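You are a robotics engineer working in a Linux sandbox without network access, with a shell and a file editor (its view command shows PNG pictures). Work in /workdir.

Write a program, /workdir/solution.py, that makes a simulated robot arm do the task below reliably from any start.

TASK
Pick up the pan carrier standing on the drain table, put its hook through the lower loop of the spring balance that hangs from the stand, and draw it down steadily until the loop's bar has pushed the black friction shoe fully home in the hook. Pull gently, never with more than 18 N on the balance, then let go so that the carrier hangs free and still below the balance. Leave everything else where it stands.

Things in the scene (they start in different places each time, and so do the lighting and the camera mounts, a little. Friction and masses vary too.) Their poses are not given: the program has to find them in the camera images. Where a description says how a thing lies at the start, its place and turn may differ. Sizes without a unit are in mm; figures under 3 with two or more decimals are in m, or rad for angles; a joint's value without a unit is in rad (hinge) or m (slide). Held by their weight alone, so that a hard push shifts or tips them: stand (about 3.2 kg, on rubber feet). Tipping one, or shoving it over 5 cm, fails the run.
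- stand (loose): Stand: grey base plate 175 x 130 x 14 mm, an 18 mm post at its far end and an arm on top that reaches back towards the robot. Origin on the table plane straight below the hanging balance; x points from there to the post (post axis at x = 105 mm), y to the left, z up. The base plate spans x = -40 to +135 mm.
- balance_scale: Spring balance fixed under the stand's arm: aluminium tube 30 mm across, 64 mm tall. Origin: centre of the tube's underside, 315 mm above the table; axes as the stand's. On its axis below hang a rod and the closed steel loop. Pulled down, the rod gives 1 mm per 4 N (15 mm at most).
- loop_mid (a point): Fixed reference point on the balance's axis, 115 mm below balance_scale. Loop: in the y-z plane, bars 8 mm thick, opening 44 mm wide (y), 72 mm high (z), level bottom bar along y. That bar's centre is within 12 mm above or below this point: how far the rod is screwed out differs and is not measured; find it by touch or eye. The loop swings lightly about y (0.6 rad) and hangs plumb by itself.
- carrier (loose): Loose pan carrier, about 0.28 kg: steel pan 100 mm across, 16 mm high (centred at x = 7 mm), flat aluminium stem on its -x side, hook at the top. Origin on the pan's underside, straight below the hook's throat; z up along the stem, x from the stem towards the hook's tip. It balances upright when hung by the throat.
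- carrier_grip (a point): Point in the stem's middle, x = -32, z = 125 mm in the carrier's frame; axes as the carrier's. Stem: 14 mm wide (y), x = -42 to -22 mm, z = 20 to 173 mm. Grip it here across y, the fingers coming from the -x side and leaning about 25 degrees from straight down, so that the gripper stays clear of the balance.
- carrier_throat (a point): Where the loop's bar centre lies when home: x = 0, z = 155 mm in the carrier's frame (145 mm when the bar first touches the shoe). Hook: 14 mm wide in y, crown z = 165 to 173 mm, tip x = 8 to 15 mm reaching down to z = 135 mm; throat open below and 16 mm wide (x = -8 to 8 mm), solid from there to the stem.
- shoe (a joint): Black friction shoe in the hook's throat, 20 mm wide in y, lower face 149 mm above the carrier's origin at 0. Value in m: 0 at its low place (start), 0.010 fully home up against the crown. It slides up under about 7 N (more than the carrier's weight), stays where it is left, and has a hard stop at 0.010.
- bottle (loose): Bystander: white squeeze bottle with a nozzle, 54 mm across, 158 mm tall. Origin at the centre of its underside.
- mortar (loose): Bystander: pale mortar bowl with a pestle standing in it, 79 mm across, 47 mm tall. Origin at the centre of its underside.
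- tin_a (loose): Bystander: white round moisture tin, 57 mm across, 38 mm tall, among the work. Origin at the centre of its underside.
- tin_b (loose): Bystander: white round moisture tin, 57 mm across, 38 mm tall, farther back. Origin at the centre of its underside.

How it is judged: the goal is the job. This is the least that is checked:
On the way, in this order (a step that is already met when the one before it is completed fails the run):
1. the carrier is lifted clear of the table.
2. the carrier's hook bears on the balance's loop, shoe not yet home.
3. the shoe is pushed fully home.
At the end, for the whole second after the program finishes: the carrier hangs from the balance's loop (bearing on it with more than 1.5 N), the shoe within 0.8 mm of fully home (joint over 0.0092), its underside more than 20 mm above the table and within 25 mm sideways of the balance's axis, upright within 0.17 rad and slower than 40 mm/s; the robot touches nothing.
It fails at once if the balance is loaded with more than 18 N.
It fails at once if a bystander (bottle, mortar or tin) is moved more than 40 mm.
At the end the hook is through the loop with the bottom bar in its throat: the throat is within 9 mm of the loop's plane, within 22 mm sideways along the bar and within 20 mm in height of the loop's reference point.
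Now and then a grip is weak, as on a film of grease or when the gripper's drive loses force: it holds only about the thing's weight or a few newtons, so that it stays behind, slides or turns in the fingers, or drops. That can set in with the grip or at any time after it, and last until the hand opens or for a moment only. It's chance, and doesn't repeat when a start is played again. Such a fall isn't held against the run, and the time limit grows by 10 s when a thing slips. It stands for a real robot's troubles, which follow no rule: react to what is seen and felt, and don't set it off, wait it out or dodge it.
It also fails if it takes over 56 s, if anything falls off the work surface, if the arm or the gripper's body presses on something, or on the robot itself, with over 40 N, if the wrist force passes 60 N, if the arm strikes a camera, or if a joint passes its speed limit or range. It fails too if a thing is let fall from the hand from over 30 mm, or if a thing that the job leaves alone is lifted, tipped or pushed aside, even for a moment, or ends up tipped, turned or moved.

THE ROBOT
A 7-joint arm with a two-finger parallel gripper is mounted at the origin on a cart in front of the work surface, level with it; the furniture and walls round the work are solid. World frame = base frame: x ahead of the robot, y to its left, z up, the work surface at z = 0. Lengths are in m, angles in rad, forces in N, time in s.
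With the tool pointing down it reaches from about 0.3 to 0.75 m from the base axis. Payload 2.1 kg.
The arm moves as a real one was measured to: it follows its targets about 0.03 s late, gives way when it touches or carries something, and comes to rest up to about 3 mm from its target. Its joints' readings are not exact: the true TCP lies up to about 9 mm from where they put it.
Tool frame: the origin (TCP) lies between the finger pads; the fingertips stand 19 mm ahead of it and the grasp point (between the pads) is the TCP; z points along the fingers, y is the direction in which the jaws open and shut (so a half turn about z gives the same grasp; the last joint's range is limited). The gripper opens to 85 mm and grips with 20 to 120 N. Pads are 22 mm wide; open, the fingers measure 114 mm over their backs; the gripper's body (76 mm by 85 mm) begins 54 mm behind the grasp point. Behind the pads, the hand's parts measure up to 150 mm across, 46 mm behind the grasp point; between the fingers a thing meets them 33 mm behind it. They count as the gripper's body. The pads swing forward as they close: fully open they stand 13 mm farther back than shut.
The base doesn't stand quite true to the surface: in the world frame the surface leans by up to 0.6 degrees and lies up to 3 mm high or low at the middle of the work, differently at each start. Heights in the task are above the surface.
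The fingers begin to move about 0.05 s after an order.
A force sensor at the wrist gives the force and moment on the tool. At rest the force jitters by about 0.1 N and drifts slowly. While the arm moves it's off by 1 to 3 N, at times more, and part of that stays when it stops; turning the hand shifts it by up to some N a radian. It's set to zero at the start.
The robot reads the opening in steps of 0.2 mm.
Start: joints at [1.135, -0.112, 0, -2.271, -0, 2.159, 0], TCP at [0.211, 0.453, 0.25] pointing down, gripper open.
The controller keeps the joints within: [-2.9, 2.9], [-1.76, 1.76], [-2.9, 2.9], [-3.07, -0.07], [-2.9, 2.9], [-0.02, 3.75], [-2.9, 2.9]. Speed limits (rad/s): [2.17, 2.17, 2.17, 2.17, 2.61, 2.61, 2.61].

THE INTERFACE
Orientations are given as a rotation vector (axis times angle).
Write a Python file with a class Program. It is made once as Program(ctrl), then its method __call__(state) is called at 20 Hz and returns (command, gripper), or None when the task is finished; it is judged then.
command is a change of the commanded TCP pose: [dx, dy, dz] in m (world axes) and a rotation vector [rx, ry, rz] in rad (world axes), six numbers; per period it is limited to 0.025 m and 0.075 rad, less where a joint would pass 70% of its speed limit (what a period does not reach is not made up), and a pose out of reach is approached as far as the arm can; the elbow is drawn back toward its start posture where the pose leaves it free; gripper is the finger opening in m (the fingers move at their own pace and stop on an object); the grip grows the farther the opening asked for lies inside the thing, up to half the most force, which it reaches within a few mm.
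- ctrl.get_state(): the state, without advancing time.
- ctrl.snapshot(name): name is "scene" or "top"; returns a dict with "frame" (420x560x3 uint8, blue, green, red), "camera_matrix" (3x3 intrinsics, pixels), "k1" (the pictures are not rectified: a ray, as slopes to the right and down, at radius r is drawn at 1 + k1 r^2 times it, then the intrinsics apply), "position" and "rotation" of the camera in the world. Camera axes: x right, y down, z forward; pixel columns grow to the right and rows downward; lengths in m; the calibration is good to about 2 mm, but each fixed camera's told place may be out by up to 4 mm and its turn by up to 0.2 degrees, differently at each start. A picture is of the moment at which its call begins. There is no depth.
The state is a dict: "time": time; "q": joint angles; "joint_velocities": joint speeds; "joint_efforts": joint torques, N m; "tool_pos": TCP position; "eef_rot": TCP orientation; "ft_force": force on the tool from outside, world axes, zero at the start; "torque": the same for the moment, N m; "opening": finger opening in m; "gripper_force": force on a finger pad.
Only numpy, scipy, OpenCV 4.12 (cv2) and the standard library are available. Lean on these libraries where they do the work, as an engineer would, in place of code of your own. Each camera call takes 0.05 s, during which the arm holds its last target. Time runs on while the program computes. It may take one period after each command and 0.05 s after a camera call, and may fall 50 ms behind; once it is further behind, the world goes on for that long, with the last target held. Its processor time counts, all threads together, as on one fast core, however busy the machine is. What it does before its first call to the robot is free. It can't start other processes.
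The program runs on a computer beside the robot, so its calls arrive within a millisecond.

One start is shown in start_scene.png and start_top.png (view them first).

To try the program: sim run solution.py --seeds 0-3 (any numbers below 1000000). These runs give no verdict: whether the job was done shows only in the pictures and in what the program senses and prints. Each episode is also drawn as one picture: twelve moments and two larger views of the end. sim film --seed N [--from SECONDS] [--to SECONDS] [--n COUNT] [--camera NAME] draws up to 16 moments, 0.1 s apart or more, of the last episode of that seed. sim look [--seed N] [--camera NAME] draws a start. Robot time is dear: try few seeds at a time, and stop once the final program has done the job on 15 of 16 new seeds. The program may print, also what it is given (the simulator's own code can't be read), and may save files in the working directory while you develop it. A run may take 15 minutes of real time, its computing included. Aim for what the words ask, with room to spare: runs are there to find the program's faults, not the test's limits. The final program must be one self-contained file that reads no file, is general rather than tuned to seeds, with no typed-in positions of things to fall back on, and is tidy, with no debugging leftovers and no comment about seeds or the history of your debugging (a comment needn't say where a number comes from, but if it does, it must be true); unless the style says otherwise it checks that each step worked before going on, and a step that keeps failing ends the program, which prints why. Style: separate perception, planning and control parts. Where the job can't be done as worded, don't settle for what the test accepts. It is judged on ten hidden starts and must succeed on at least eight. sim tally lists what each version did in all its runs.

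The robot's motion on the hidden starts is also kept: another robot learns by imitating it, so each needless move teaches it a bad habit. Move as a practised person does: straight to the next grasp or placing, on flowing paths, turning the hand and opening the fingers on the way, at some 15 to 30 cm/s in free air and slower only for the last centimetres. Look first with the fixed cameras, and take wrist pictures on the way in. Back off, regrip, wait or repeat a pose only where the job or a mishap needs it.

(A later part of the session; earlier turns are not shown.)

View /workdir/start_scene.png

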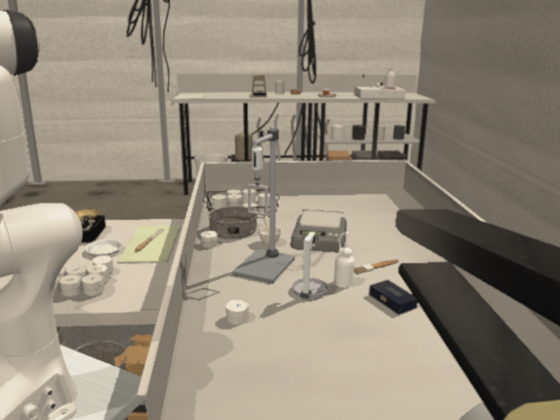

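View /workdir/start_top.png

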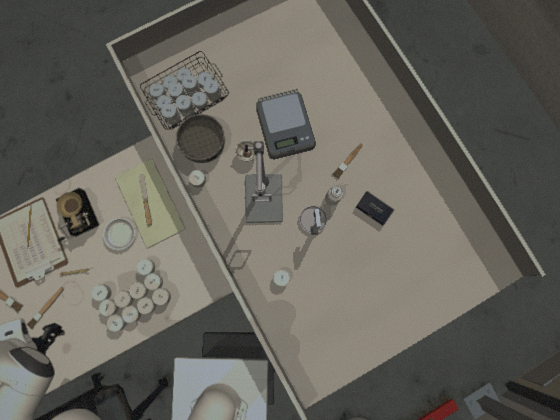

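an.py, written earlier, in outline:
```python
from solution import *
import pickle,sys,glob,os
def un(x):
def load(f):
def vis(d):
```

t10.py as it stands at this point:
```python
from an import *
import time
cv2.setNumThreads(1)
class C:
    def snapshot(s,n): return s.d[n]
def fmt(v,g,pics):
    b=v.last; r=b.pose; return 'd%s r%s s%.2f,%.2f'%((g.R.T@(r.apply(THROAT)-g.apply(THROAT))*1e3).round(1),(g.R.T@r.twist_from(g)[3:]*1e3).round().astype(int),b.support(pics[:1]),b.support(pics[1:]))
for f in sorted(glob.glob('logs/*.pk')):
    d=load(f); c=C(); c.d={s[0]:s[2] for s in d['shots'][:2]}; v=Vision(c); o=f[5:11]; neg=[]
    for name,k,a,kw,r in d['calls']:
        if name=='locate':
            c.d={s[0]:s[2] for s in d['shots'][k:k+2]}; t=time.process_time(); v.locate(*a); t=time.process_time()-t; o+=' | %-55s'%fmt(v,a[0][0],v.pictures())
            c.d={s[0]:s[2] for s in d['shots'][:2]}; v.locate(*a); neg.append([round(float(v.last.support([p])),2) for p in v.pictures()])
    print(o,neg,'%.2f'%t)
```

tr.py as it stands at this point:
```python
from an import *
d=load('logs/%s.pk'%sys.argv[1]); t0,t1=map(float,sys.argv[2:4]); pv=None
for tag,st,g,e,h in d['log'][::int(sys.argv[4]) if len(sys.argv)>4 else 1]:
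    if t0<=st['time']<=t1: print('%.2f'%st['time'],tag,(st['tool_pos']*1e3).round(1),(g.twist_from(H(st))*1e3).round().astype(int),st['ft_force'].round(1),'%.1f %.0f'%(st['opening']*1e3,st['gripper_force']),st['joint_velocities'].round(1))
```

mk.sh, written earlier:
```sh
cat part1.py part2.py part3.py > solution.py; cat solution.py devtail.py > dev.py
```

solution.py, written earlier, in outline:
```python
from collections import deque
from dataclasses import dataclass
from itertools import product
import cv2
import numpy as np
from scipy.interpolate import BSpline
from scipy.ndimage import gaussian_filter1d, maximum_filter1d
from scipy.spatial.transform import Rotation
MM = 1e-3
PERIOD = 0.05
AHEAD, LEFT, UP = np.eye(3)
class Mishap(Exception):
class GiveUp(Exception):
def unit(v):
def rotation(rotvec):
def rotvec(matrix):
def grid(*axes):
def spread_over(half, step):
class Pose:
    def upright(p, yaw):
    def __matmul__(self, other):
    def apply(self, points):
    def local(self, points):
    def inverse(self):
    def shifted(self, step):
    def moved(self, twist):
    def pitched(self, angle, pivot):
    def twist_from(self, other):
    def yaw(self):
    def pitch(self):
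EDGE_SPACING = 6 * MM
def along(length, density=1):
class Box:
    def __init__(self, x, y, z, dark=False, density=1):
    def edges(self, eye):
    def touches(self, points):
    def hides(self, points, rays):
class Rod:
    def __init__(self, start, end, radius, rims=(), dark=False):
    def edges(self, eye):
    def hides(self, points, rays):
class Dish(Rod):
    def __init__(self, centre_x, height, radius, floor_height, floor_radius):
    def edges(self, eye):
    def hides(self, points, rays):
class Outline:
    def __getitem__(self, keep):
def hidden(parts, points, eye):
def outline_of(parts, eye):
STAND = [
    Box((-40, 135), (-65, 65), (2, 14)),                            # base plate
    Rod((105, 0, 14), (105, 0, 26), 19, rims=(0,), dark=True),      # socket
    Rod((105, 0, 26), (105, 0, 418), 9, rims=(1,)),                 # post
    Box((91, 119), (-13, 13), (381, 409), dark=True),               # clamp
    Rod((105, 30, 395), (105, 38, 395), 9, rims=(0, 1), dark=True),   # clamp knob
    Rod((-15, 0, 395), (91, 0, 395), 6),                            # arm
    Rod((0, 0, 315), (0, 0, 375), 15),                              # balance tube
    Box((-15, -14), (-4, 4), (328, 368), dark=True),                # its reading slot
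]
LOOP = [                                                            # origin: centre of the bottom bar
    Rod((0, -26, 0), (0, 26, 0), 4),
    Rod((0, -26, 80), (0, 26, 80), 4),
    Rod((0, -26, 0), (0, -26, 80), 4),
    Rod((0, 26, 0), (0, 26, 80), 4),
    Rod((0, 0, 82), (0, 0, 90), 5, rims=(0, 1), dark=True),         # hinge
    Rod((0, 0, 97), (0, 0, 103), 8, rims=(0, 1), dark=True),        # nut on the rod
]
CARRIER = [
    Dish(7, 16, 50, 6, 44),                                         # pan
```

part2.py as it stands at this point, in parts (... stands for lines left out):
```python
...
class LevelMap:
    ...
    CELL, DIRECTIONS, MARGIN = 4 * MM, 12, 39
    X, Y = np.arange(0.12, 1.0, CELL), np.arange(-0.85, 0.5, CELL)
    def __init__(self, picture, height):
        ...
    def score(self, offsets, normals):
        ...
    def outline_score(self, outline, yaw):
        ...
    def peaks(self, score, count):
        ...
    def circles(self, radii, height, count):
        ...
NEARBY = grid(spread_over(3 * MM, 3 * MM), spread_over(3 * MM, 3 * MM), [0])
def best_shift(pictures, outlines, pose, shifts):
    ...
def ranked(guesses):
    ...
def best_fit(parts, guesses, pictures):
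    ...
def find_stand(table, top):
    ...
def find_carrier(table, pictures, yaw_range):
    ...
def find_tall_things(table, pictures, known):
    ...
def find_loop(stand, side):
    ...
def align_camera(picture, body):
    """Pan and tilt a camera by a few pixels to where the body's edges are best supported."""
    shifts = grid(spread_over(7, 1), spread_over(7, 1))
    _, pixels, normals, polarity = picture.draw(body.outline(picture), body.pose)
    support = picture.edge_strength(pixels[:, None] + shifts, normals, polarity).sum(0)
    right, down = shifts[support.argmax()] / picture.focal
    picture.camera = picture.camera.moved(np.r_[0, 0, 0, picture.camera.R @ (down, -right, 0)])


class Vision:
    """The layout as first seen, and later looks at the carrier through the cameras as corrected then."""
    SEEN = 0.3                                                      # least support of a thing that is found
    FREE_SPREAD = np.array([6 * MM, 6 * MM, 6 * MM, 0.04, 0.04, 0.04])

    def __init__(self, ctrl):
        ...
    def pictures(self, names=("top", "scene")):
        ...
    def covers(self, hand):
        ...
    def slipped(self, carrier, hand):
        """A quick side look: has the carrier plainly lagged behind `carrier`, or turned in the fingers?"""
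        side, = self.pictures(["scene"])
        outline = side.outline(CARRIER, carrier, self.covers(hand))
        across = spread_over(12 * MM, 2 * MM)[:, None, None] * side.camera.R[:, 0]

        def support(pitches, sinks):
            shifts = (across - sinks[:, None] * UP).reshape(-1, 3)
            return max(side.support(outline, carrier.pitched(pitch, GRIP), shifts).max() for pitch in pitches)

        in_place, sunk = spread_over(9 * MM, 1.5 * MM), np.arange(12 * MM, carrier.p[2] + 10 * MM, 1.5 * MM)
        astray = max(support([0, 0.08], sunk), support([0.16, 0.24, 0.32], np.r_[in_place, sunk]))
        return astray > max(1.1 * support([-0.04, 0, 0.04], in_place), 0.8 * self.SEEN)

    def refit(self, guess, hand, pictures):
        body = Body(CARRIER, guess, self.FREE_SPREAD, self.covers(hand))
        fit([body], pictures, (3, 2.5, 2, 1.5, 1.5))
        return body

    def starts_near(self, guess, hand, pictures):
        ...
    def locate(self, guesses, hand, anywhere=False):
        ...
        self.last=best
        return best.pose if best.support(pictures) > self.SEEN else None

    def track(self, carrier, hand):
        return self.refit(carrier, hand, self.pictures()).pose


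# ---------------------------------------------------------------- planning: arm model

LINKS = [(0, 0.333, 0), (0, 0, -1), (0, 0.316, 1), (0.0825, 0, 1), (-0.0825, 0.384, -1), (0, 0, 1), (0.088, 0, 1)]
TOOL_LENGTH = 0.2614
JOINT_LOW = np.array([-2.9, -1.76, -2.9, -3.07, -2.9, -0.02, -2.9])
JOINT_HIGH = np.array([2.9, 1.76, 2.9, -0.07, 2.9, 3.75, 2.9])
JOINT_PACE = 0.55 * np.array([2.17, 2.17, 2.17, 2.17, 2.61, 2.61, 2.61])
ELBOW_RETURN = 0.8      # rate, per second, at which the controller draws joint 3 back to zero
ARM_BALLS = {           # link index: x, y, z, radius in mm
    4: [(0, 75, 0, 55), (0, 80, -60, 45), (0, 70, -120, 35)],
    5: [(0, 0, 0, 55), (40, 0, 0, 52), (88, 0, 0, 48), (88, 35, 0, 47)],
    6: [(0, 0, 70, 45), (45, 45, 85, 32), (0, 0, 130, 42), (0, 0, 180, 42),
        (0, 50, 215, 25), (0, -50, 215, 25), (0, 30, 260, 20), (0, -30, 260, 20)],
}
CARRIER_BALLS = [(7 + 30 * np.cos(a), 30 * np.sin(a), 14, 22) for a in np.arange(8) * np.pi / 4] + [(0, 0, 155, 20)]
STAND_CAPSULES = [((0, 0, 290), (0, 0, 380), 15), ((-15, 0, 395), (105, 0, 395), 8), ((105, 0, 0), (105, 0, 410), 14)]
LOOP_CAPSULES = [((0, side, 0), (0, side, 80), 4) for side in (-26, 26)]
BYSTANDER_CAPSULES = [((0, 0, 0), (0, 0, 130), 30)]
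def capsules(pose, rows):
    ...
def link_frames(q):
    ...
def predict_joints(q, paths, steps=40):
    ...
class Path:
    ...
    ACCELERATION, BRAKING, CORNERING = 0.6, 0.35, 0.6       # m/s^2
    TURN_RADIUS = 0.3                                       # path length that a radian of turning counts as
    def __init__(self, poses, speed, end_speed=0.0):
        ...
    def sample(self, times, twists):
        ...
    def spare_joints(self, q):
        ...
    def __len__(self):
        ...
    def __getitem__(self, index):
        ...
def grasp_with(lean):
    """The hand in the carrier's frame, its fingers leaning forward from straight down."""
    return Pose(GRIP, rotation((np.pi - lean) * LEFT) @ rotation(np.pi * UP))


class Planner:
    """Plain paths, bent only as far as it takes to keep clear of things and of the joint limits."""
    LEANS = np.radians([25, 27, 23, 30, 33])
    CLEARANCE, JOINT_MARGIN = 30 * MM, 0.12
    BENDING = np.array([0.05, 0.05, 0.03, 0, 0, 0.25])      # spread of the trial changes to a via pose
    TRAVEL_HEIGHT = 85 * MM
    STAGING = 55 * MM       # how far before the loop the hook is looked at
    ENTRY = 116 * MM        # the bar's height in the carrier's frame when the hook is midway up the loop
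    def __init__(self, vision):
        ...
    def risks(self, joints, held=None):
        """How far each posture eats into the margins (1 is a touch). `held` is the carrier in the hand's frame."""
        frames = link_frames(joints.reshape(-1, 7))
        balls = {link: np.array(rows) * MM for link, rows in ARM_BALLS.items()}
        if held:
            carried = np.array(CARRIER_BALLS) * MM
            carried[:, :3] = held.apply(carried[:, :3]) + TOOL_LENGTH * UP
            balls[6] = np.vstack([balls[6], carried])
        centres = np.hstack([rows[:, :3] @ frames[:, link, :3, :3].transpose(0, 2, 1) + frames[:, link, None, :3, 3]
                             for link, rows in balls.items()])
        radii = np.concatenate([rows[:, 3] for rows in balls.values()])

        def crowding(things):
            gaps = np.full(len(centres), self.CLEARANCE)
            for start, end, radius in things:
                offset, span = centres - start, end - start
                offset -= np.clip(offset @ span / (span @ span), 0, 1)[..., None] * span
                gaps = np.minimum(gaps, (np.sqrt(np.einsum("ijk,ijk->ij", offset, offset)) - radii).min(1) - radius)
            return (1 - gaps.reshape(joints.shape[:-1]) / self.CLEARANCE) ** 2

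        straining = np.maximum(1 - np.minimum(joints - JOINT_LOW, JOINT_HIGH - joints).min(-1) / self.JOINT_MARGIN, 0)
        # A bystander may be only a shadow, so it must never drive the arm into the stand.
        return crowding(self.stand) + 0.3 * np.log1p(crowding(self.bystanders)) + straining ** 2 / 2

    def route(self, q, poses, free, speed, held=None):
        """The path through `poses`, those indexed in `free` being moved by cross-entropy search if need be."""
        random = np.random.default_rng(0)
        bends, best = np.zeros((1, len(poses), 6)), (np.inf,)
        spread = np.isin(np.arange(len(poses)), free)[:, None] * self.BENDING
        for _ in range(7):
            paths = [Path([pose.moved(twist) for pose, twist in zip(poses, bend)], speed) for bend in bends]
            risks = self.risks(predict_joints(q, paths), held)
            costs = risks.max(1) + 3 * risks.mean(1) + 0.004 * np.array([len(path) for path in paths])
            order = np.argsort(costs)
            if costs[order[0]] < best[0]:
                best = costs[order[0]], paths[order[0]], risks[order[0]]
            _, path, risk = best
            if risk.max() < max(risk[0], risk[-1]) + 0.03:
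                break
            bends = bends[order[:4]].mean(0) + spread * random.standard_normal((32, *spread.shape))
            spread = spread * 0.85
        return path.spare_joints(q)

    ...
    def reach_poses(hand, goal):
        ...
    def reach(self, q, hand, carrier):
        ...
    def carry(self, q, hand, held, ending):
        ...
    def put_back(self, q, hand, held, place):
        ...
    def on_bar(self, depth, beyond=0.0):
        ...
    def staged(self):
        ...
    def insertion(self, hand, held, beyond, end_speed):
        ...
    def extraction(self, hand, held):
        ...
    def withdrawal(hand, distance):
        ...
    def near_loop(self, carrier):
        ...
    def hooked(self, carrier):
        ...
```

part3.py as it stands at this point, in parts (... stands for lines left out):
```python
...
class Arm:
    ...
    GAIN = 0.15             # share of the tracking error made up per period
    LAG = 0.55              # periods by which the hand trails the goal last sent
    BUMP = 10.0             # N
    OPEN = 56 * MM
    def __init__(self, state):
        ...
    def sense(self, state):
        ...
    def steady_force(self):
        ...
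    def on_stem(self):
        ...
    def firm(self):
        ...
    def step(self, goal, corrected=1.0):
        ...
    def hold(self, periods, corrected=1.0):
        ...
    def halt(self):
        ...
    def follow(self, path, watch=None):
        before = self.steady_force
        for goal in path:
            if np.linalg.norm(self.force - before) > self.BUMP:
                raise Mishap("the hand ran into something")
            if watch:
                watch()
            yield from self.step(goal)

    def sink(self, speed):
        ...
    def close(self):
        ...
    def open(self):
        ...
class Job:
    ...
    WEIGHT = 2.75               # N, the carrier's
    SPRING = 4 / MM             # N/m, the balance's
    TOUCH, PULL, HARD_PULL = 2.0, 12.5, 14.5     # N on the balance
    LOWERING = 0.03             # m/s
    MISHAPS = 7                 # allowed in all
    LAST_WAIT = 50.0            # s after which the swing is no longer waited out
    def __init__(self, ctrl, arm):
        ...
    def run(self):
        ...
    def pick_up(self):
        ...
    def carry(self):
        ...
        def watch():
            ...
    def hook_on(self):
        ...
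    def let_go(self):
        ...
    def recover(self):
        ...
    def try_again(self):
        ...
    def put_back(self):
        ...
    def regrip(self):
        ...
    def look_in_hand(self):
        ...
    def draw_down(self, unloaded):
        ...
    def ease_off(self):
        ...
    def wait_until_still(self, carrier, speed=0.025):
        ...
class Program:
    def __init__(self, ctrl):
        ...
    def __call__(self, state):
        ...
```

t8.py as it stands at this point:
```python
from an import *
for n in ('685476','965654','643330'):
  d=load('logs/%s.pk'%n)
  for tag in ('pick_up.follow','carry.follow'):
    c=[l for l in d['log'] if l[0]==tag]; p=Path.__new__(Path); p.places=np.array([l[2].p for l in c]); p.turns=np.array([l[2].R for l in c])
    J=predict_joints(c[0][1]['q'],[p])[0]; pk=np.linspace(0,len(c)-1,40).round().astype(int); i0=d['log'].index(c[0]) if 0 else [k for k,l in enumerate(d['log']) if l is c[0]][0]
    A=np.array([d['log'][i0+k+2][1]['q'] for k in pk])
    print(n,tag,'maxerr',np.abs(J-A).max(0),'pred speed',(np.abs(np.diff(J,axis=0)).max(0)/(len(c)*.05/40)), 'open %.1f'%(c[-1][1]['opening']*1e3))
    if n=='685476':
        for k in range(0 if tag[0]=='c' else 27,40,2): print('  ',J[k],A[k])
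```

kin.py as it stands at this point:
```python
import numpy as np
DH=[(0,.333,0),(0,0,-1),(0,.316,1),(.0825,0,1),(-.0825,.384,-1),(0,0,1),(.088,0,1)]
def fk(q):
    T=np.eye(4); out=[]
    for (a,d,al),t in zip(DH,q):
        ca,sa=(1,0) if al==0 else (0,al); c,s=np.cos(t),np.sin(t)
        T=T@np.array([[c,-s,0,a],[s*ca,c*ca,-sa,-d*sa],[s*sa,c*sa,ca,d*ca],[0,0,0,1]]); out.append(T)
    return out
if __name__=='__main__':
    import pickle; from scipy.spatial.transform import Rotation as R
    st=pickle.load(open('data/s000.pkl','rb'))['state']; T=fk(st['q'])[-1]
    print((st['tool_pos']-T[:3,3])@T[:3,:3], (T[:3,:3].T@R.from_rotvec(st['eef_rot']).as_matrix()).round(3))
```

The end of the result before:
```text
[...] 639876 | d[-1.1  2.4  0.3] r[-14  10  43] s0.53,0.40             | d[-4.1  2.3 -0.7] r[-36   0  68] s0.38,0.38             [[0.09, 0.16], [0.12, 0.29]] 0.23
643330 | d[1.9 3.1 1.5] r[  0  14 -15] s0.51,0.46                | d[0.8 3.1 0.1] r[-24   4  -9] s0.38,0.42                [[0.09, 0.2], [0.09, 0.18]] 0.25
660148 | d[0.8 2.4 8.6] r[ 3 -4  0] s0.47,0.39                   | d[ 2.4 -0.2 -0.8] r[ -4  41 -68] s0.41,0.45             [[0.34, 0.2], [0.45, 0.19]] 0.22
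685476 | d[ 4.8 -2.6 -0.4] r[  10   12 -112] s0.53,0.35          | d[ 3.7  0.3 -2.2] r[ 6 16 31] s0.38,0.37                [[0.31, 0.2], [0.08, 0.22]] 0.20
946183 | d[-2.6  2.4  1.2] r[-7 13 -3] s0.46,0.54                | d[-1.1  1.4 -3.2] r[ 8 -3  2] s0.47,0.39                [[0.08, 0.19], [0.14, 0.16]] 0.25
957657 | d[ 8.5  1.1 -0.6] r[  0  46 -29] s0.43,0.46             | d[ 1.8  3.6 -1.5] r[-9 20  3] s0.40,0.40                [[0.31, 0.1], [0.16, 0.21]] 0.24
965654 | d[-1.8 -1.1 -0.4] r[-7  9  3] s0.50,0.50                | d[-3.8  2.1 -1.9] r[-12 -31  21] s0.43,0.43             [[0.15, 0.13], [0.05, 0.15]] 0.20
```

```bash
cd /workdir; cat > t11.py <<'E'
from an import *
class C:
    def snapshot(s,n): return s.d[n]
for f in sorted(glob.glob('logs/*.pk')):
    d=load(f); c=C(); c.d={s[0]:s[2] for s in d['shots'][:2]}; v=Vision(c)
    name,k,a,kw,r=[x for x in d['calls'] if x[0]=='locate'][0]
    c.d={s[0]:s[2] for s in d['shots'][k:k+2]}; pics=v.pictures(); g=a[0][0]; S=[];X=[]
    for p in np.arange(-.06,.13,.02):
        s=g.pitched(p,GRIP); ol=[q.outline(CARRIER,s,v.covers(a[1])) for q in pics]
        s=best_shift(pics,ol,s,grid(*[spread_over(.010,.002)]*3))[1]
        b=Body(CARRIER,s,np.array([.005]*3+[.002]*3),v.covers(a[1])); fit([b],pics,(2,1.5,1.5))
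        S.append([b.support([q]) for q in pics]); X.append((g.R.T@(b.pose.apply(THROAT)-g.apply(THROAT)))[0]*1e3)
    S=np.array(S)*100; print(f[5:11],S.mean(1).round(1),S[:,0].round().astype(int),S[:,1].round().astype(int),np.round(X).astype(int))
E
python3 t11.py
```

```text
257477 [36.  37.5 39.1 40.7 41.6 40.7 38.4 34.8 32.8 29.8] [37 39 38 40 41 39 35 34 32 30] [35 36 40 41 43 42 41 36 34 30] [ 1 -5 -2  0  2  5  7 10 13 13]
427608 [30.5 32.1 32.6 34.2 35.8 38.  42.  43.1 42.2 40.2] [30 32 31 34 38 39 43 43 43 39] [32 32 34 34 33 37 41 43 42 41] [-6 -4 -1 -8 -6 -2  0  2  4  7]
585249 [39.6 42.4 44.1 45.9 45.2 42.6 39.5 38.5 38.2 25.1] [46 47 46 48 45 40 36 36 35 29] [33 37 42 43 45 45 43 41 41 21] [-8 -5 -2  0  3  5  8 11 13 -4]
639876 [48.6 44.  45.2 45.8 44.7 41.7 39.8 37.5 34.4 25.8] [65 55 53 53 49 43 40 37 33 29] [32 33 37 39 40 40 39 38 35 23] [-12  -9  -5  -2   0   3   6   9  11  -5]
643330 [41.8 43.7 44.9 47.7 48.7 47.6 45.8 42.8 39.2 34. ] [48 49 48 51 51 48 47 43 37 30] [36 38 41 44 46 47 44 43 41 38] [-8 -5 -3  0  2  5  8  9 12  7]
660148 [41.4 42.4 42.5 42.9 41.9 40.5 40.4 38.1 35.3 28.6] [44 46 46 47 43 42 41 39 39 33] [39 39 39 39 41 39 40 37 32 24] [-7 -5 -1  1  4  7 10 12 15 -4]
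685476 [37.  37.3 38.5 39.  39.  37.6 37.5 36.4 31.3 30.1] [47 47 49 51 51 46 46 45 31 29] [27 28 28 27 27 29 29 28 32 31] [-6 -3  0  4  5  8 11 13  2  1]
946183 [41.6 44.  44.3 48.5 49.1 46.3 43.7 41.  39.9 38.5] [40 41 42 45 44 44 42 40 40 40] [43 47 47 52 54 49 45 42 40 37] [-12  -9  -5  -3  -2   1   3   7  10  12]
957657 [38.1 40.2 43.  43.6 43.4 43.7 42.2 40.6 36.9 28.6] [38 39 43 43 42 43 41 40 38 26] [38 41 43 44 44 45 43 41 36 31] [-6 -3 -1  2  4  7  9 13 14 12]
965654 [42.1 42.8 47.1 48.4 48.2 48.7 47.  44.4 41.9 39.2] [44 42 47 48 47 48 46 43 40 38] [40 44 47 49 50 50 48 46 44 40] [-10  -8  -5  -3   0   2   4   8  11  14]
```

```bash
cd /workdir; python3 - <<'E'
s=open('part2.py').read()
a=s.index("    def refit(self"); b=s.index("# ---------------------------------------------------------------- planning: arm model")
s=s[:a]+'''    def refit(self, guess, hand, pictures, tilt):
        """The carrier's pose fitted from `guess`, whose attitude is trusted to about `tilt`."""
        body = Body(CARRIER, guess, np.array([6 * MM, 6 * MM, 6 * MM, tilt, tilt, 0.015]), self.covers(hand))
        fit([body], pictures, (2.5, 2, 1.5, 1.5))
        return body.pose

    def search_near(self, guess, hand, pictures):
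        """Best pose of a carrier that may have sunk or nodded, from `guess`, in the fingers."""
        outlines = [picture.outline(CARRIER, guess, self.covers(hand)) for picture in pictures]
        sparse = [outline[::3] for outline in outlines]
        heights = np.arange(12 * MM, -np.clip(guess.p[2] + 6 * MM, 12 * MM, 66 * MM), -3 * MM)
        shifts = grid(spread_over(12 * MM, 4 * MM), spread_over(12 * MM, 4 * MM), heights) @ rotation(guess.yaw * UP).T
        fine = grid(*[spread_over(4 * MM, 2 * MM)] * 3)

        def settle(start, tilt):
            pose = self.refit(best_shift(pictures, outlines, start, fine)[1], hand, pictures, tilt)
            return best_shift(pictures, outlines, pose, np.zeros((1, 3)))

        support, unturned = settle(best_shift(pictures, sparse, guess, shifts)[1], 0.008)
        nods = np.arange(-0.16, 0.42, 0.08) - guess.pitch
        starts = ranked(best_shift(pictures, sparse, guess.pitched(nod, GRIP), shifts) for nod in nods)
        return ranked([(support + self.NOD_EVIDENCE, unturned)] + [settle(start, 0.03) for start in starts[:2]])[0]

    def locate(self, guesses, hand, anywhere=False):
        """The carrier near one of `guesses`, or standing `anywhere` on the table; None if it isn't seen."""
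        pictures = self.pictures()
        poses = [self.search_near(guess, hand, pictures) for guess in guesses]
        if anywhere:
            poses.append(find_carrier(LevelMap(pictures[0], 15 * MM), pictures, 3.0).pose)
        supports = [np.prod([picture.support(picture.outline(CARRIER, pose, self.covers(hand)), pose)
                             for picture in pictures]) ** 0.5 for pose in poses]
        self.last=Body(CARRIER,poses[np.argmax(supports)],None,self.covers(hand))
        return poses[np.argmax(supports)] if max(supports) > self.SEEN else None

    def track(self, carrier, hand):
        return self.refit(carrier, hand, self.pictures(), 0.02)


'''+s[b:]
s=s.replace('''    SEEN = 0.3                                                      # least support of a thing that is found
    FREE_SPREAD = np.array([6 * MM, 6 * MM, 6 * MM, 0.04, 0.04, 0.04])
''','''    SEEN = 0.26             # least support of a thing that is found
    NOD_EVIDENCE = 0.03     # extra support needed to believe that the carrier has turned
''').replace("0.8 * self.SEEN","self.SEEN")
s=s.replace("return path.spare_joints(q)","return path")
open('part2.py','w').write(s)
s=open('part3.py').read()
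s=s.replace("        for goal in path:","        for goal in path.spare_joints(self.q):")
open('part3.py','w').write(s)
E
sh mk.sh; OMP_NUM_THREADS=1 python3 t10.py;  python3 tr.py 660148 11.4 12.4 | sed 's/  */ /g'; python3 - <<'E'
import sys; sys.argv=['']
from an import *
d=load('logs/660148.pk')
for l in d['log'][80::12]: print(round(l[1]['time'],1),l[1]['q'])
E
```

```text
257477 | d[0.4 2.3 1.2] r[ 1  1 -1] s0.40,0.42                   | d[-1.2  1.6 -3.7] r[-1 -3  3] s0.36,0.31                [[0.11, 0.14], [0.08, 0.2]] 0.22
427608 | d[ 2.8  2.  -3.3] r[-1 88  1] s0.44,0.43                | d[-1.7 -1.8 -1.8] r[-3  0 -3] s0.39,0.36                [[0.07, 0.21], [0.08, 0.21]] 0.25
585249 | d[0.7 1.7 1.3] r[1 0 2] s0.48,0.42                      | d[0.1 0.7 0.6] r[-5  0 -1] s0.41,0.37                   [[0.22, 0.13], [0.16, 0.18]] 0.18
639876 | d[-1.9  0.3  0.7] r[0 3 5] s0.53,0.39                   | d[-2.8 -0.6 -1. ] r[-7  0  3] s0.37,0.34                [[0.04, 0.17], [0.13, 0.27]] 0.21
643330 | d[0.6 3.1 0.8] r[ 1  3 -3] s0.51,0.44                   | d[ 1.9  2.5 -1.4] r[-6 -4 -5] s0.39,0.40                [[0.11, 0.19], [0.1, 0.2]] 0.24
660148 | d[ 0.9  2.5 10.2] r[ 2 -1 -1] s0.46,0.41                | d[ 1.9  1.  -4.8] r[ 3  1 -8] s0.41,0.43                [[0.27, 0.19], [0.46, 0.15]] 0.22
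685476 | d[ 3.7 -2.6 -1.6] r[ 2  1 -2] s0.52,0.27                | d[ 2.9  0.5 -2.7] r[2 4 7] s0.35,0.37                   [[0.04, 0.23], [0.08, 0.22]] 0.18
946183 | d[-3.   2.   0.9] r[-2  5 -2] s0.46,0.53                | d[-0.5  1.6 -2.8] r[5 1 0] s0.47,0.39                   [[0.04, 0.22], [0.18, 0.11]] 0.23
957657 | d[ 2.3  0.6 -0.6] r[ 3  2 -1] s0.44,0.45                | d[ 0.4  2.8 -3.5] r[-1  4 -1] s0.40,0.38                [[0.32, 0.1], [0.17, 0.11]] 0.21
965654 | d[-2.7 -1.2 -1. ] r[-4  1  4] s0.51,0.49                | d[-0.6  1.1 -1. ] r[-3 -4 -1] s0.45,0.44                [[0.07, 0.17], [0.18, 0.07]] 0.17
11.41 let_go.open [561.2 -88.3 179.8] [ 2 0 -2 -1 -4 0] [-0. -1.3 -0.2] 13.3 61 [ 0. -0. -0. 0. -0. 0. 0.]
11.46 let_go.open [561.1 -88.2 179.8] [ 2 0 -2 0 -5 -1] [-0.2 -0.4 0.1] 19.2 0 [-0. -0. 0. -0. -0. -0. 0.]
11.51 let_go.open [561. -88.1 179.7] [ 2 0 -2 0 -5 -1] [-0.3 -0.6 -0. ] 26.6 0 [-0. -0. 0. -0. -0. 0. 0.]
11.56 let_go.open [561. -88. 179.6] [ 2 0 -2 0 -5 -1] [-0.4 -0.6 -0.3] 34.1 0 [ 0. 0. 0. -0. -0. 0. 0.]
11.61 let_go.follow [561. -87.9 179.6] [0 0 0 0 0 0] [-0.5 -0.7 0. ] 41.6 0 [-0. 0. 0. 0. -0. 0. 0.]
11.66 let_go.follow [561. -87.8 179.7] [-2 -1 2 0 0 0] [-0.4 -0.5 -0.4] 49.0 0 [-0. -0. 0. -0. -0. -0. 0.]
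11.71 let_go.follow [560.8 -87.9 180.1] [-4 -1 4 0 1 0] [-0. -0.5 -1.2] 55.4 0 [-0.3 -0. 0.2 -0. -0. -0. 0. ]
11.76 let_go.follow [559.9 -88. 181.8] [-7 -2 5 0 3 1] [ 0.6 -0.1 -1.5] 56.0 0 [-0.7 -0. 0.7 -0.1 -0. -0. 0. ]
11.81 let_go.follow [557.7 -88.4 184.7] [-9 -3 6 -1 4 1] [ 0.6 0.6 -1.1] 56.0 0 [-1.2 0. 1.1 -0.2 -0. -0.1 0. ]
11.86 let_go.follow [554. -89.8 188.4] [-10 -4 8 -1 5 1] [ 0.1 0.2 -0.3] 56.0 0 [-1.5 0. 1.4 -0.2 -0.1 -0.2 0. ]
11.91 let_go.follow [549.3 -92.4 192.4] [-11 -3 9 0 3 1] [-0.2 -0.3 0.2] 56.0 0 [-1.7 0. 1.5 -0.2 -0.2 -0.3 0.1]
11.96 let_go.follow [544.2 -95.5 196.2] [-11 -1 10 3 0 2] [ 0.3 -1.1 0.4] 56.0 0 [-1.6 -0.1 1.4 -0.2 -0.3 -0.3 0.2]
12.01 let_go.follow [539.2 -97.7 200.1] [-10 -1 10 4 -2 3] [ 0. -1.6 -0. ] 56.0 0 [-1.5 -0.2 1.3 -0.2 -0.4 -0.3 0.3]
12.06 let_go.follow [534.4 -98.5 204.5] [-9 -1 9 3 -2 2] [-0.1 -1. -0.8] 56.0 0 [-1.4 -0.3 1.3 -0.2 -0.4 -0.2 0.3]
12.11 let_go.follow [529.8 -99. 209.2] [-8 -2 7 1 -1 1] [-0.6 0.6 -0.8] 56.0 0 [-1.3 -0.3 1.1 -0.2 -0.4 -0.2 0.2]
12.16 let_go.follow [525.5 -99.9 213.5] [-6 -2 5 -1 1 0] [-0.9 0. -0.4] 56.0 0 [-1.1 -0.3 0.9 -0.2 -0.3 -0.2 0.2]
12.21 let_go.follow [ 521.6 -101.3 216.9] [-4 -1 4 -1 1 0] [-1. -1. -0.1] 56.0 0 [-0.8 -0.2 0.7 -0.1 -0.2 -0.2 0.1]
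12.26 let_go.follow [ 518.6 -102.5 219.3] [-2 0 3 -2 1 0] [-0.7 -1.5 -0.1] 56.0 0 [-0.6 -0.1 0.5 -0.1 -0.1 -0.2 0.1]
12.31 let_go.follow [ 516.5 -103.2 220.9] [-1 0 2 -1 0 0] [-1. -0.9 0.3] 56.0 0 [-0.4 -0.1 0.4 -0.1 -0. -0.1 0. ]
12.36 let_go.follow [ 515.3 -103.2 221.9] [ 0 0 1 0 -1 -1] [-0.7 -0.7 0.2] 56.0 0 [-0.3 0. 0.3 -0. 0. -0.1 0. ]
4.4 [ 1.67 -0.41 -2.09 -2.26  0.13  2.9  -0.87]
5.0 [ 1.94 -0.58 -2.33 -2.14 -0.08  3.   -0.71]
5.6 [ 1.91 -0.59 -2.31 -2.14 -0.15  2.99 -0.66]
6.3 [ 1.55 -0.41 -1.93 -2.23 -0.09  2.84 -0.62]
6.9 [ 0.84 -0.4  -1.23 -2.54 -0.06  2.85 -0.65]
7.5 [ 0.73 -0.4  -1.05 -2.67  0.    2.93 -0.67]
8.3 [ 0.96 -0.28 -1.19 -2.58  0.22  2.95 -0.79]
8.9 [ 1.27 -0.22 -1.45 -2.51  0.38  2.97 -0.91]
9.5 [ 1.42 -0.24 -1.6  -2.52  0.38  3.02 -0.92]
10.1 [ 1.47 -0.26 -1.66 -2.53  0.33  3.04 -0.89]
10.7 [ 1.52 -0.28 -1.71 -2.53  0.28  3.06 -0.86]
11.3 [ 1.47 -0.28 -1.67 -2.53  0.26  3.04 -0.84]
11.9 [ 1.24 -0.28 -1.46 -2.57  0.24  3.01 -0.82]
12.9 [ 0.74 -0.35 -1.02 -2.65  0.13  2.92 -0.76]
```

```bash
cd /workdir; sed -i "s/for n in ('685476','965654','643330')/for n in [os.path.basename(f)[:6] for f in glob.glob('logs\/*')]/; s/if n=='685476'/if n=='660148' and tag[0]=='p'/; s/else 27,40,2/else 3,40,3/; s/,'pred speed'.*/,'q3',A[:,2].min().round(2))/" t8.py; for k in 0.8 0.6; do sed -i "1s/.*/from an import *; import solution; solution.ELBOW_RETURN=$k/" t8.py; python3 t8.py; done
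```

```text
946183 pick_up.follow maxerr [0.21 0.05 0.21 0.01 0.15 0.04 0.11] q3 -0.94
946183 carry.follow maxerr [0.05 0.03 0.05 0.02 0.04 0.01 0.03] q3 -0.39
685476 pick_up.follow maxerr [0.11 0.07 0.08 0.04 0.32 0.03 0.24] q3 -0.84
685476 carry.follow maxerr [0.07 0.03 0.08 0.01 0.13 0.03 0.11] q3 -0.66
660148 pick_up.follow maxerr [0.1  0.06 0.1  0.01 0.11 0.03 0.09] q3 -2.33
   [ 1.09 -0.21 -0.03 -2.38 -0.03  2.2   0.  ] [ 1.09 -0.22 -0.04 -2.39 -0.03  2.2   0.  ]
   [ 0.98 -0.41 -0.11 -2.57 -0.11  2.28 -0.01] [ 0.97 -0.42 -0.11 -2.58 -0.11  2.28 -0.01]
   [ 0.82 -0.57 -0.2  -2.71 -0.19  2.35 -0.05] [ 0.8  -0.58 -0.2  -2.72 -0.19  2.36 -0.06]
   [ 0.64 -0.67 -0.31 -2.79 -0.26  2.44 -0.13] [ 0.61 -0.66 -0.3  -2.79 -0.24  2.45 -0.16]
   [ 0.48 -0.66 -0.46 -2.8  -0.29  2.56 -0.27] [ 0.46 -0.65 -0.45 -2.81 -0.26  2.57 -0.29]
   [ 0.43 -0.55 -0.64 -2.73 -0.22  2.68 -0.45] [ 0.41 -0.53 -0.63 -2.72 -0.18  2.69 -0.48]
   [ 0.57 -0.37 -0.92 -2.57  0.01  2.77 -0.71] [ 0.57 -0.35 -0.92 -2.56  0.07  2.77 -0.76]
   [ 0.83 -0.22 -1.22 -2.44  0.35  2.78 -0.99] [ 0.85 -0.19 -1.23 -2.43  0.41  2.78 -1.04]
   [ 1.12 -0.08 -1.52 -2.35  0.67  2.74 -1.23] [ 1.22 -0.07 -1.61 -2.35  0.65  2.73 -1.22]
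   [ 1.43 -0.21 -1.83 -2.34  0.43  2.81 -1.07] [ 1.41 -0.24 -1.82 -2.33  0.39  2.81 -1.06]
   [ 1.62 -0.36 -2.03 -2.28  0.18  2.89 -0.9 ] [ 1.62 -0.37 -2.04 -2.28  0.17  2.88 -0.9 ]
   [ 1.87 -0.53 -2.27 -2.18 -0.04  2.98 -0.74] [ 1.89 -0.53 -2.29 -2.18 -0.01  2.98 -0.76]
   [ 1.92 -0.59 -2.32 -2.14 -0.15  3.   -0.66] [ 1.94 -0.58 -2.33 -2.14 -0.09  3.   -0.7 ]
660148 carry.follow maxerr [0.05 0.04 0.07 0.02 0.12 0.02 0.09] q3 -2.32
257477 pick_up.follow maxerr [0.11 0.03 0.11 0.01 0.07 0.03 0.05] q3 -0.38
257477 carry.follow maxerr [0.02 0.02 0.02 0.01 0.01 0.02 0.01] q3 -0.28
957657 pick_up.follow maxerr [0.08 0.03 0.08 0.02 0.04 0.02 0.03] q3 -0.21
957657 carry.follow maxerr [0.04 0.01 0.06 0.02 0.07 0.01 0.05] q3 -0.45
585249 pick_up.follow maxerr [0.14 0.04 0.14 0.01 0.14 0.02 0.11] q3 -0.89
585249 carry.follow maxerr [0.04 0.02 0.03 0.01 0.03 0.02 0.02] q3 -0.43
643330 pick_up.follow maxerr [0.12 0.03 0.13 0.01 0.09 0.03 0.06] q3 -0.47
643330 carry.follow maxerr [0.02 0.03 0.02 0.   0.02 0.03 0.01] q3 -0.31
639876 pick_up.follow maxerr [0.1  0.02 0.09 0.01 0.03 0.02 0.02] q3 -0.14
639876 carry.follow maxerr [0.01 0.02 0.01 0.01 0.02 0.02 0.03] q3 -0.14
427608 pick_up.follow maxerr [0.04 0.02 0.04 0.02 0.02 0.02 0.02] q3 -0.39
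427608 carry.follow maxerr [0.04 0.02 0.04 0.02 0.03 0.02 0.02] q3 -0.34
965654 pick_up.follow maxerr [0.15 0.04 0.15 0.02 0.11 0.04 0.08] q3 -0.77
965654 carry.follow maxerr [0.06 0.03 0.06 0.01 0.04 0.01 0.03] q3 -0.35
946183 pick_up.follow maxerr [0.59 0.26 0.6  0.06 0.64 0.17 0.46] q3 -0.94
946183 carry.follow maxerr [0.07 0.03 0.06 0.02 0.04 0.01 0.03] q3 -0.39
685476 pick_up.follow maxerr [0.25 0.1  0.21 0.06 0.49 0.03 0.37] q3 -0.84
685476 carry.follow maxerr [0.04 0.04 0.03 0.01 0.14 0.03 0.12] q3 -0.66
660148 pick_up.follow maxerr [0.08 0.13 0.07 0.03 0.25 0.06 0.18] q3 -2.33
   [ 1.09 -0.21 -0.03 -2.38 -0.03  2.2   0.  ] [ 1.09 -0.22 -0.04 -2.39 -0.03  2.2   0.  ]
   [ 0.98 -0.41 -0.11 -2.57 -0.11  2.28 -0.  ] [ 0.97 -0.42 -0.11 -2.58 -0.11  2.28 -0.01]
   [ 0.82 -0.57 -0.2  -2.71 -0.2   2.35 -0.04] [ 0.8  -0.58 -0.2  -2.72 -0.19  2.36 -0.06]
   [ 0.65 -0.67 -0.32 -2.79 -0.27  2.44 -0.13] [ 0.61 -0.66 -0.3  -2.79 -0.24  2.45 -0.16]
   [ 0.5  -0.66 -0.47 -2.8  -0.31  2.55 -0.25] [ 0.46 -0.65 -0.45 -2.81 -0.26  2.57 -0.29]
   [ 0.45 -0.55 -0.67 -2.73 -0.25  2.67 -0.43] [ 0.41 -0.53 -0.63 -2.72 -0.18  2.69 -0.48]
   [ 0.6  -0.39 -0.95 -2.57 -0.04  2.77 -0.68] [ 0.57 -0.35 -0.92 -2.56  0.07  2.77 -0.76]
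   [ 0.89 -0.26 -1.28 -2.44  0.25  2.8  -0.92] [ 0.85 -0.19 -1.23 -2.43  0.41  2.78 -1.04]
   [ 1.16 -0.2  -1.56 -2.38  0.41  2.79 -1.05] [ 1.22 -0.07 -1.61 -2.35  0.65  2.73 -1.22]
   [ 1.38 -0.25 -1.78 -2.34  0.33  2.83 -1.  ] [ 1.41 -0.24 -1.82 -2.33  0.39  2.81 -1.06]
   [ 1.61 -0.37 -2.02 -2.28  0.15  2.89 -0.88] [ 1.62 -0.37 -2.04 -2.28  0.17  2.88 -0.9 ]
   [ 1.87 -0.53 -2.27 -2.18 -0.04  2.98 -0.74] [ 1.89 -0.53 -2.29 -2.18 -0.01  2.98 -0.76]
   [ 1.92 -0.59 -2.32 -2.15 -0.12  3.   -0.68] [ 1.94 -0.58 -2.33 -2.14 -0.09  3.   -0.7 ]
660148 carry.follow maxerr [0.04 0.02 0.05 0.02 0.08 0.02 0.05] q3 -2.32
257477 pick_up.follow maxerr [0.17 0.03 0.17 0.01 0.13 0.03 0.1 ] q3 -0.38
257477 carry.follow maxerr [0.01 0.02 0.01 0.01 0.01 0.02 0.01] q3 -0.28
957657 pick_up.follow maxerr [0.12 0.03 0.12 0.02 0.06 0.03 0.04] q3 -0.21
957657 carry.follow maxerr [0.04 0.01 0.04 0.02 0.03 0.01 0.03] q3 -0.45
585249 pick_up.follow maxerr [0.44 0.05 0.42 0.02 0.22 0.05 0.17] q3 -0.89
585249 carry.follow maxerr [0.05 0.02 0.05 0.01 0.03 0.02 0.02] q3 -0.43
643330 pick_up.follow maxerr [0.19 0.04 0.2  0.01 0.15 0.03 0.11] q3 -0.47
643330 carry.follow maxerr [0.03 0.03 0.04 0.   0.02 0.03 0.01] q3 -0.31
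639876 pick_up.follow maxerr [0.12 0.02 0.12 0.01 0.04 0.02 0.02] q3 -0.14
639876 carry.follow maxerr [0.02 0.02 0.02 0.01 0.02 0.02 0.03] q3 -0.14
427608 pick_up.follow maxerr [0.09 0.02 0.09 0.02 0.05 0.02 0.04] q3 -0.39
427608 carry.follow maxerr [0.02 0.02 0.03 0.02 0.02 0.02 0.02] q3 -0.34
965654 pick_up.follow maxerr [0.29 0.07 0.29 0.02 0.24 0.07 0.18] q3 -0.77
965654 carry.follow maxerr [0.08 0.03 0.08 0.01 0.05 0.01 0.03] q3 -0.35
```

```bash
cd /workdir; sed -i "1s/.*/from an import *; import solution; solution.ELBOW_RETURN=1.0/" t8.py; python3 t8.py | grep pick_up
cat > mc.py <<'E'
from an import *
import solution,time
st=pickle.load(open('data/s000.pkl','rb'))['state']; rng=np.random.default_rng(1); R=[]
def gap(P,J,held=None):
    c,m,b=P.CLEARANCE,P.JOINT_MARGIN,getattr(P,'ELBOW_SWING',9); P.CLEARANCE=.2; P.JOINT_MARGIN=1e-6; P.ELBOW_SWING=9; r=P.risks(J,held).max(); P.CLEARANCE,P.JOINT_MARGIN,P.ELBOW_SWING=c,m,b
    return 200*(1-r**.5)
while len(R)<150:
    v=type('v',(),{})(); v.stand=Pose.upright([rng.uniform(.46,.68),rng.uniform(-.19,-.03),0],0); v.stand=Pose.upright(v.stand.p,np.arctan2(v.stand.p[1],v.stand.p[0])*.7+rng.uniform(-.25,.4))
    p=[rng.uniform(.39,.68),rng.uniform(-.52,-.2),0]; c=Pose.upright(p,np.arctan2(p[1],p[0])+rng.uniform(-.5,.55)); l=v.stand.local(c.apply(.007*AHEAD))
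    if (l[0]>-.125 and l[1]>-.15) or np.hypot(*p[:2])>.73 or np.hypot(*p[:2])<.5: continue
    v.loop=v.stand.shifted(rng.uniform(.188,.212)*UP); v.tall_things=[]; P=Planner(v); t=time.process_time()
    g,r=P.reach(st['q'],H(st),c); t=time.process_time()-t; r.spare_joints(st['q']); J=predict_joints(st['q'],[r],len(r)); q=J[0,-1]
    t2=time.process_time(); k=P.carry(q,c@g,g.inverse(),[P.staged()]); t2=time.process_time()-t2; k.spare_joints(q); K=predict_joints(q,[k],len(k))
    A=np.vstack([J[0],K[0]])
    R.append([gap(P,J),gap(P,K,g.inverse()),np.degrees(np.arcsin(g.R[0,2])),np.abs(A[:,2]).max(),np.minimum(A-JOINT_LOW,JOINT_HIGH-A).min(),len(r),len(k),t,t2,l[0]*1e3,l[1]*1e3,c.yaw-v.stand.yaw,v.stand.p[0]])
R=np.array(R); print('gapR gapC lean q3 margin nR nC tR tC'); print(np.percentile(R[:,:9],[0,5,50,95,100],axis=0)); print(R[np.argsort(R[:,:2].min(1))[:8]]); print((R[:,3]>1.4).sum())
E
sed -i 's/^ELBOW_RETURN = 0.8 /ELBOW_RETURN = 0.9 /' part2.py; sh mk.sh; OMP_NUM_THREADS=1 python3 mc.py
python3 - <<'E'
s=open('/workdir/part2.py').read()
s=s.replace("    CLEARANCE, JOINT_MARGIN = 30 * MM, 0.12","    CLEARANCE, JOINT_MARGIN, ELBOW_SWING = 30 * MM, 0.12, 1.0")
s=s.replace('''        # A bystander may''','''        swinging = np.maximum(np.abs(joints[..., 2]) - self.ELBOW_SWING, 0)
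        # A bystander may''').replace("+ straining ** 2 / 2","+ straining ** 2 / 2 + 0.1 * swinging")
open('/workdir/part2.py','w').write(s)
E
sh mk.sh; OMP_NUM_THREADS=1 python3 mc.py
```

```text
946183 pick_up.follow maxerr [0.04 0.03 0.03 0.01 0.09 0.02 0.06] q3 -0.94
685476 pick_up.follow maxerr [0.1  0.06 0.12 0.03 0.24 0.02 0.18] q3 -0.84
660148 pick_up.follow maxerr [1.86 1.04 1.86 0.12 1.36 0.37 0.91] q3 -2.33
257477 pick_up.follow maxerr [0.07 0.02 0.07 0.01 0.04 0.02 0.03] q3 -0.38
957657 pick_up.follow maxerr [0.05 0.03 0.05 0.02 0.03 0.02 0.02] q3 -0.21
585249 pick_up.follow maxerr [0.05 0.03 0.05 0.01 0.09 0.02 0.07] q3 -0.89
643330 pick_up.follow maxerr [0.06 0.02 0.07 0.01 0.06 0.02 0.04] q3 -0.47
639876 pick_up.follow maxerr [0.08 0.02 0.07 0.01 0.02 0.02 0.02] q3 -0.14
427608 pick_up.follow maxerr [0.04 0.02 0.04 0.02 0.04 0.01 0.03] q3 -0.39
965654 pick_up.follow maxerr [0.05 0.03 0.05 0.02 0.07 0.02 0.05] q3 -0.77
gapR gapC lean q3 margin nR nC tR tC
[[     -29.8  -5170342.05       23.          0.27       -0.04       68.         35.          0.02        0.01]
 [       3.83        1.17       25.          0.33        0.05       72.         37.          0.02        0.01]
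 [      95.82       32.06       25.          0.62        0.27       81.         46.          0.02        0.01]
 [     200.         36.84       33.          1.25        0.35      100.1        59.55        0.06        0.05]
 [     200.         36.84       33.          2.51        0.37      127.         95.          0.24        0.24]]
[[      18.55 -5170342.05       30.          0.92       -0.04       91.         51.          0.06        0.05      168.4      -175.26        0.06        0.46]
 [     -29.8       -29.43       23.          0.37        0.16       77.         43.          0.06        0.01       68.47     -151.25       -0.96        0.49]
 [     -15.43      -20.23       33.          1.09        0.04      127.         60.          0.02        0.24      134.96     -168.4        -0.07        0.48]
 [     -17.98      -12.89       33.          0.87        0.03       85.         56.          0.24        0.05      149.41     -196.24       -0.85        0.46]
 [     -17.27      -17.79       25.          0.35        0.18       81.         70.          0.1         0.24      144.38     -155.28       -0.78        0.5 ]
 [     -14.55      -13.52       33.          0.49        0.13       85.         50.          0.24        0.05      125.87     -188.21       -0.79        0.5 ]
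 [      -4.16       -9.07       33.          1.3         0.23      102.         59.          0.02        0.24       47.13     -187.73       -0.37        0.53]
 [       0.85        1.43       23.          0.62        0.21       78.         40.          0.02        0.01       72.88     -211.39       -0.39        0.5 ]]
6
gapR gapC lean q3 margin nR nC tR tC
[[     -29.8  -5170342.05       23.          0.27       -0.04       68.         35.          0.02        0.01]
 [       3.22        1.17       25.          0.33        0.05       72.         37.          0.02        0.01]
 [      93.16       32.         25.          0.62        0.27       81.         46.          0.02        0.01]
 [     200.         36.84       31.65        1.08        0.35       93.         59.          0.06        0.05]
 [     200.         36.84       33.          2.25        0.37      140.         71.          0.25        0.25]]
[[      18.55 -5170342.05       30.          0.92       -0.04       91.         51.          0.06        0.05      168.4      -175.26        0.06        0.46]
 [     -29.8       -29.43       23.          0.37        0.16       77.         43.          0.06        0.01       68.47     -151.25       -0.96        0.49]
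 [     -15.43      -20.23       33.          1.09        0.04      127.         60.          0.02        0.24      134.96     -168.4        -0.07        0.48]
 [     -17.98      -12.89       33.          0.87        0.03       85.         56.          0.25        0.05      149.41     -196.24       -0.85        0.46]
 [     -17.27      -17.79       25.          0.35        0.18       81.         70.          0.09        0.24      144.38     -155.28       -0.78        0.5 ]
 [     -14.55      -13.52       33.          0.49        0.13       85.         50.          0.25        0.05      125.87     -188.21       -0.79        0.5 ]
 [      -4.16       -9.07       33.          1.3         0.23      102.         59.          0.02        0.24       47.13     -187.73       -0.37        0.53]
 [       0.85        1.43       23.          0.62        0.21       78.         40.          0.02        0.01       72.88     -211.39       -0.39        0.5 ]]
3
```

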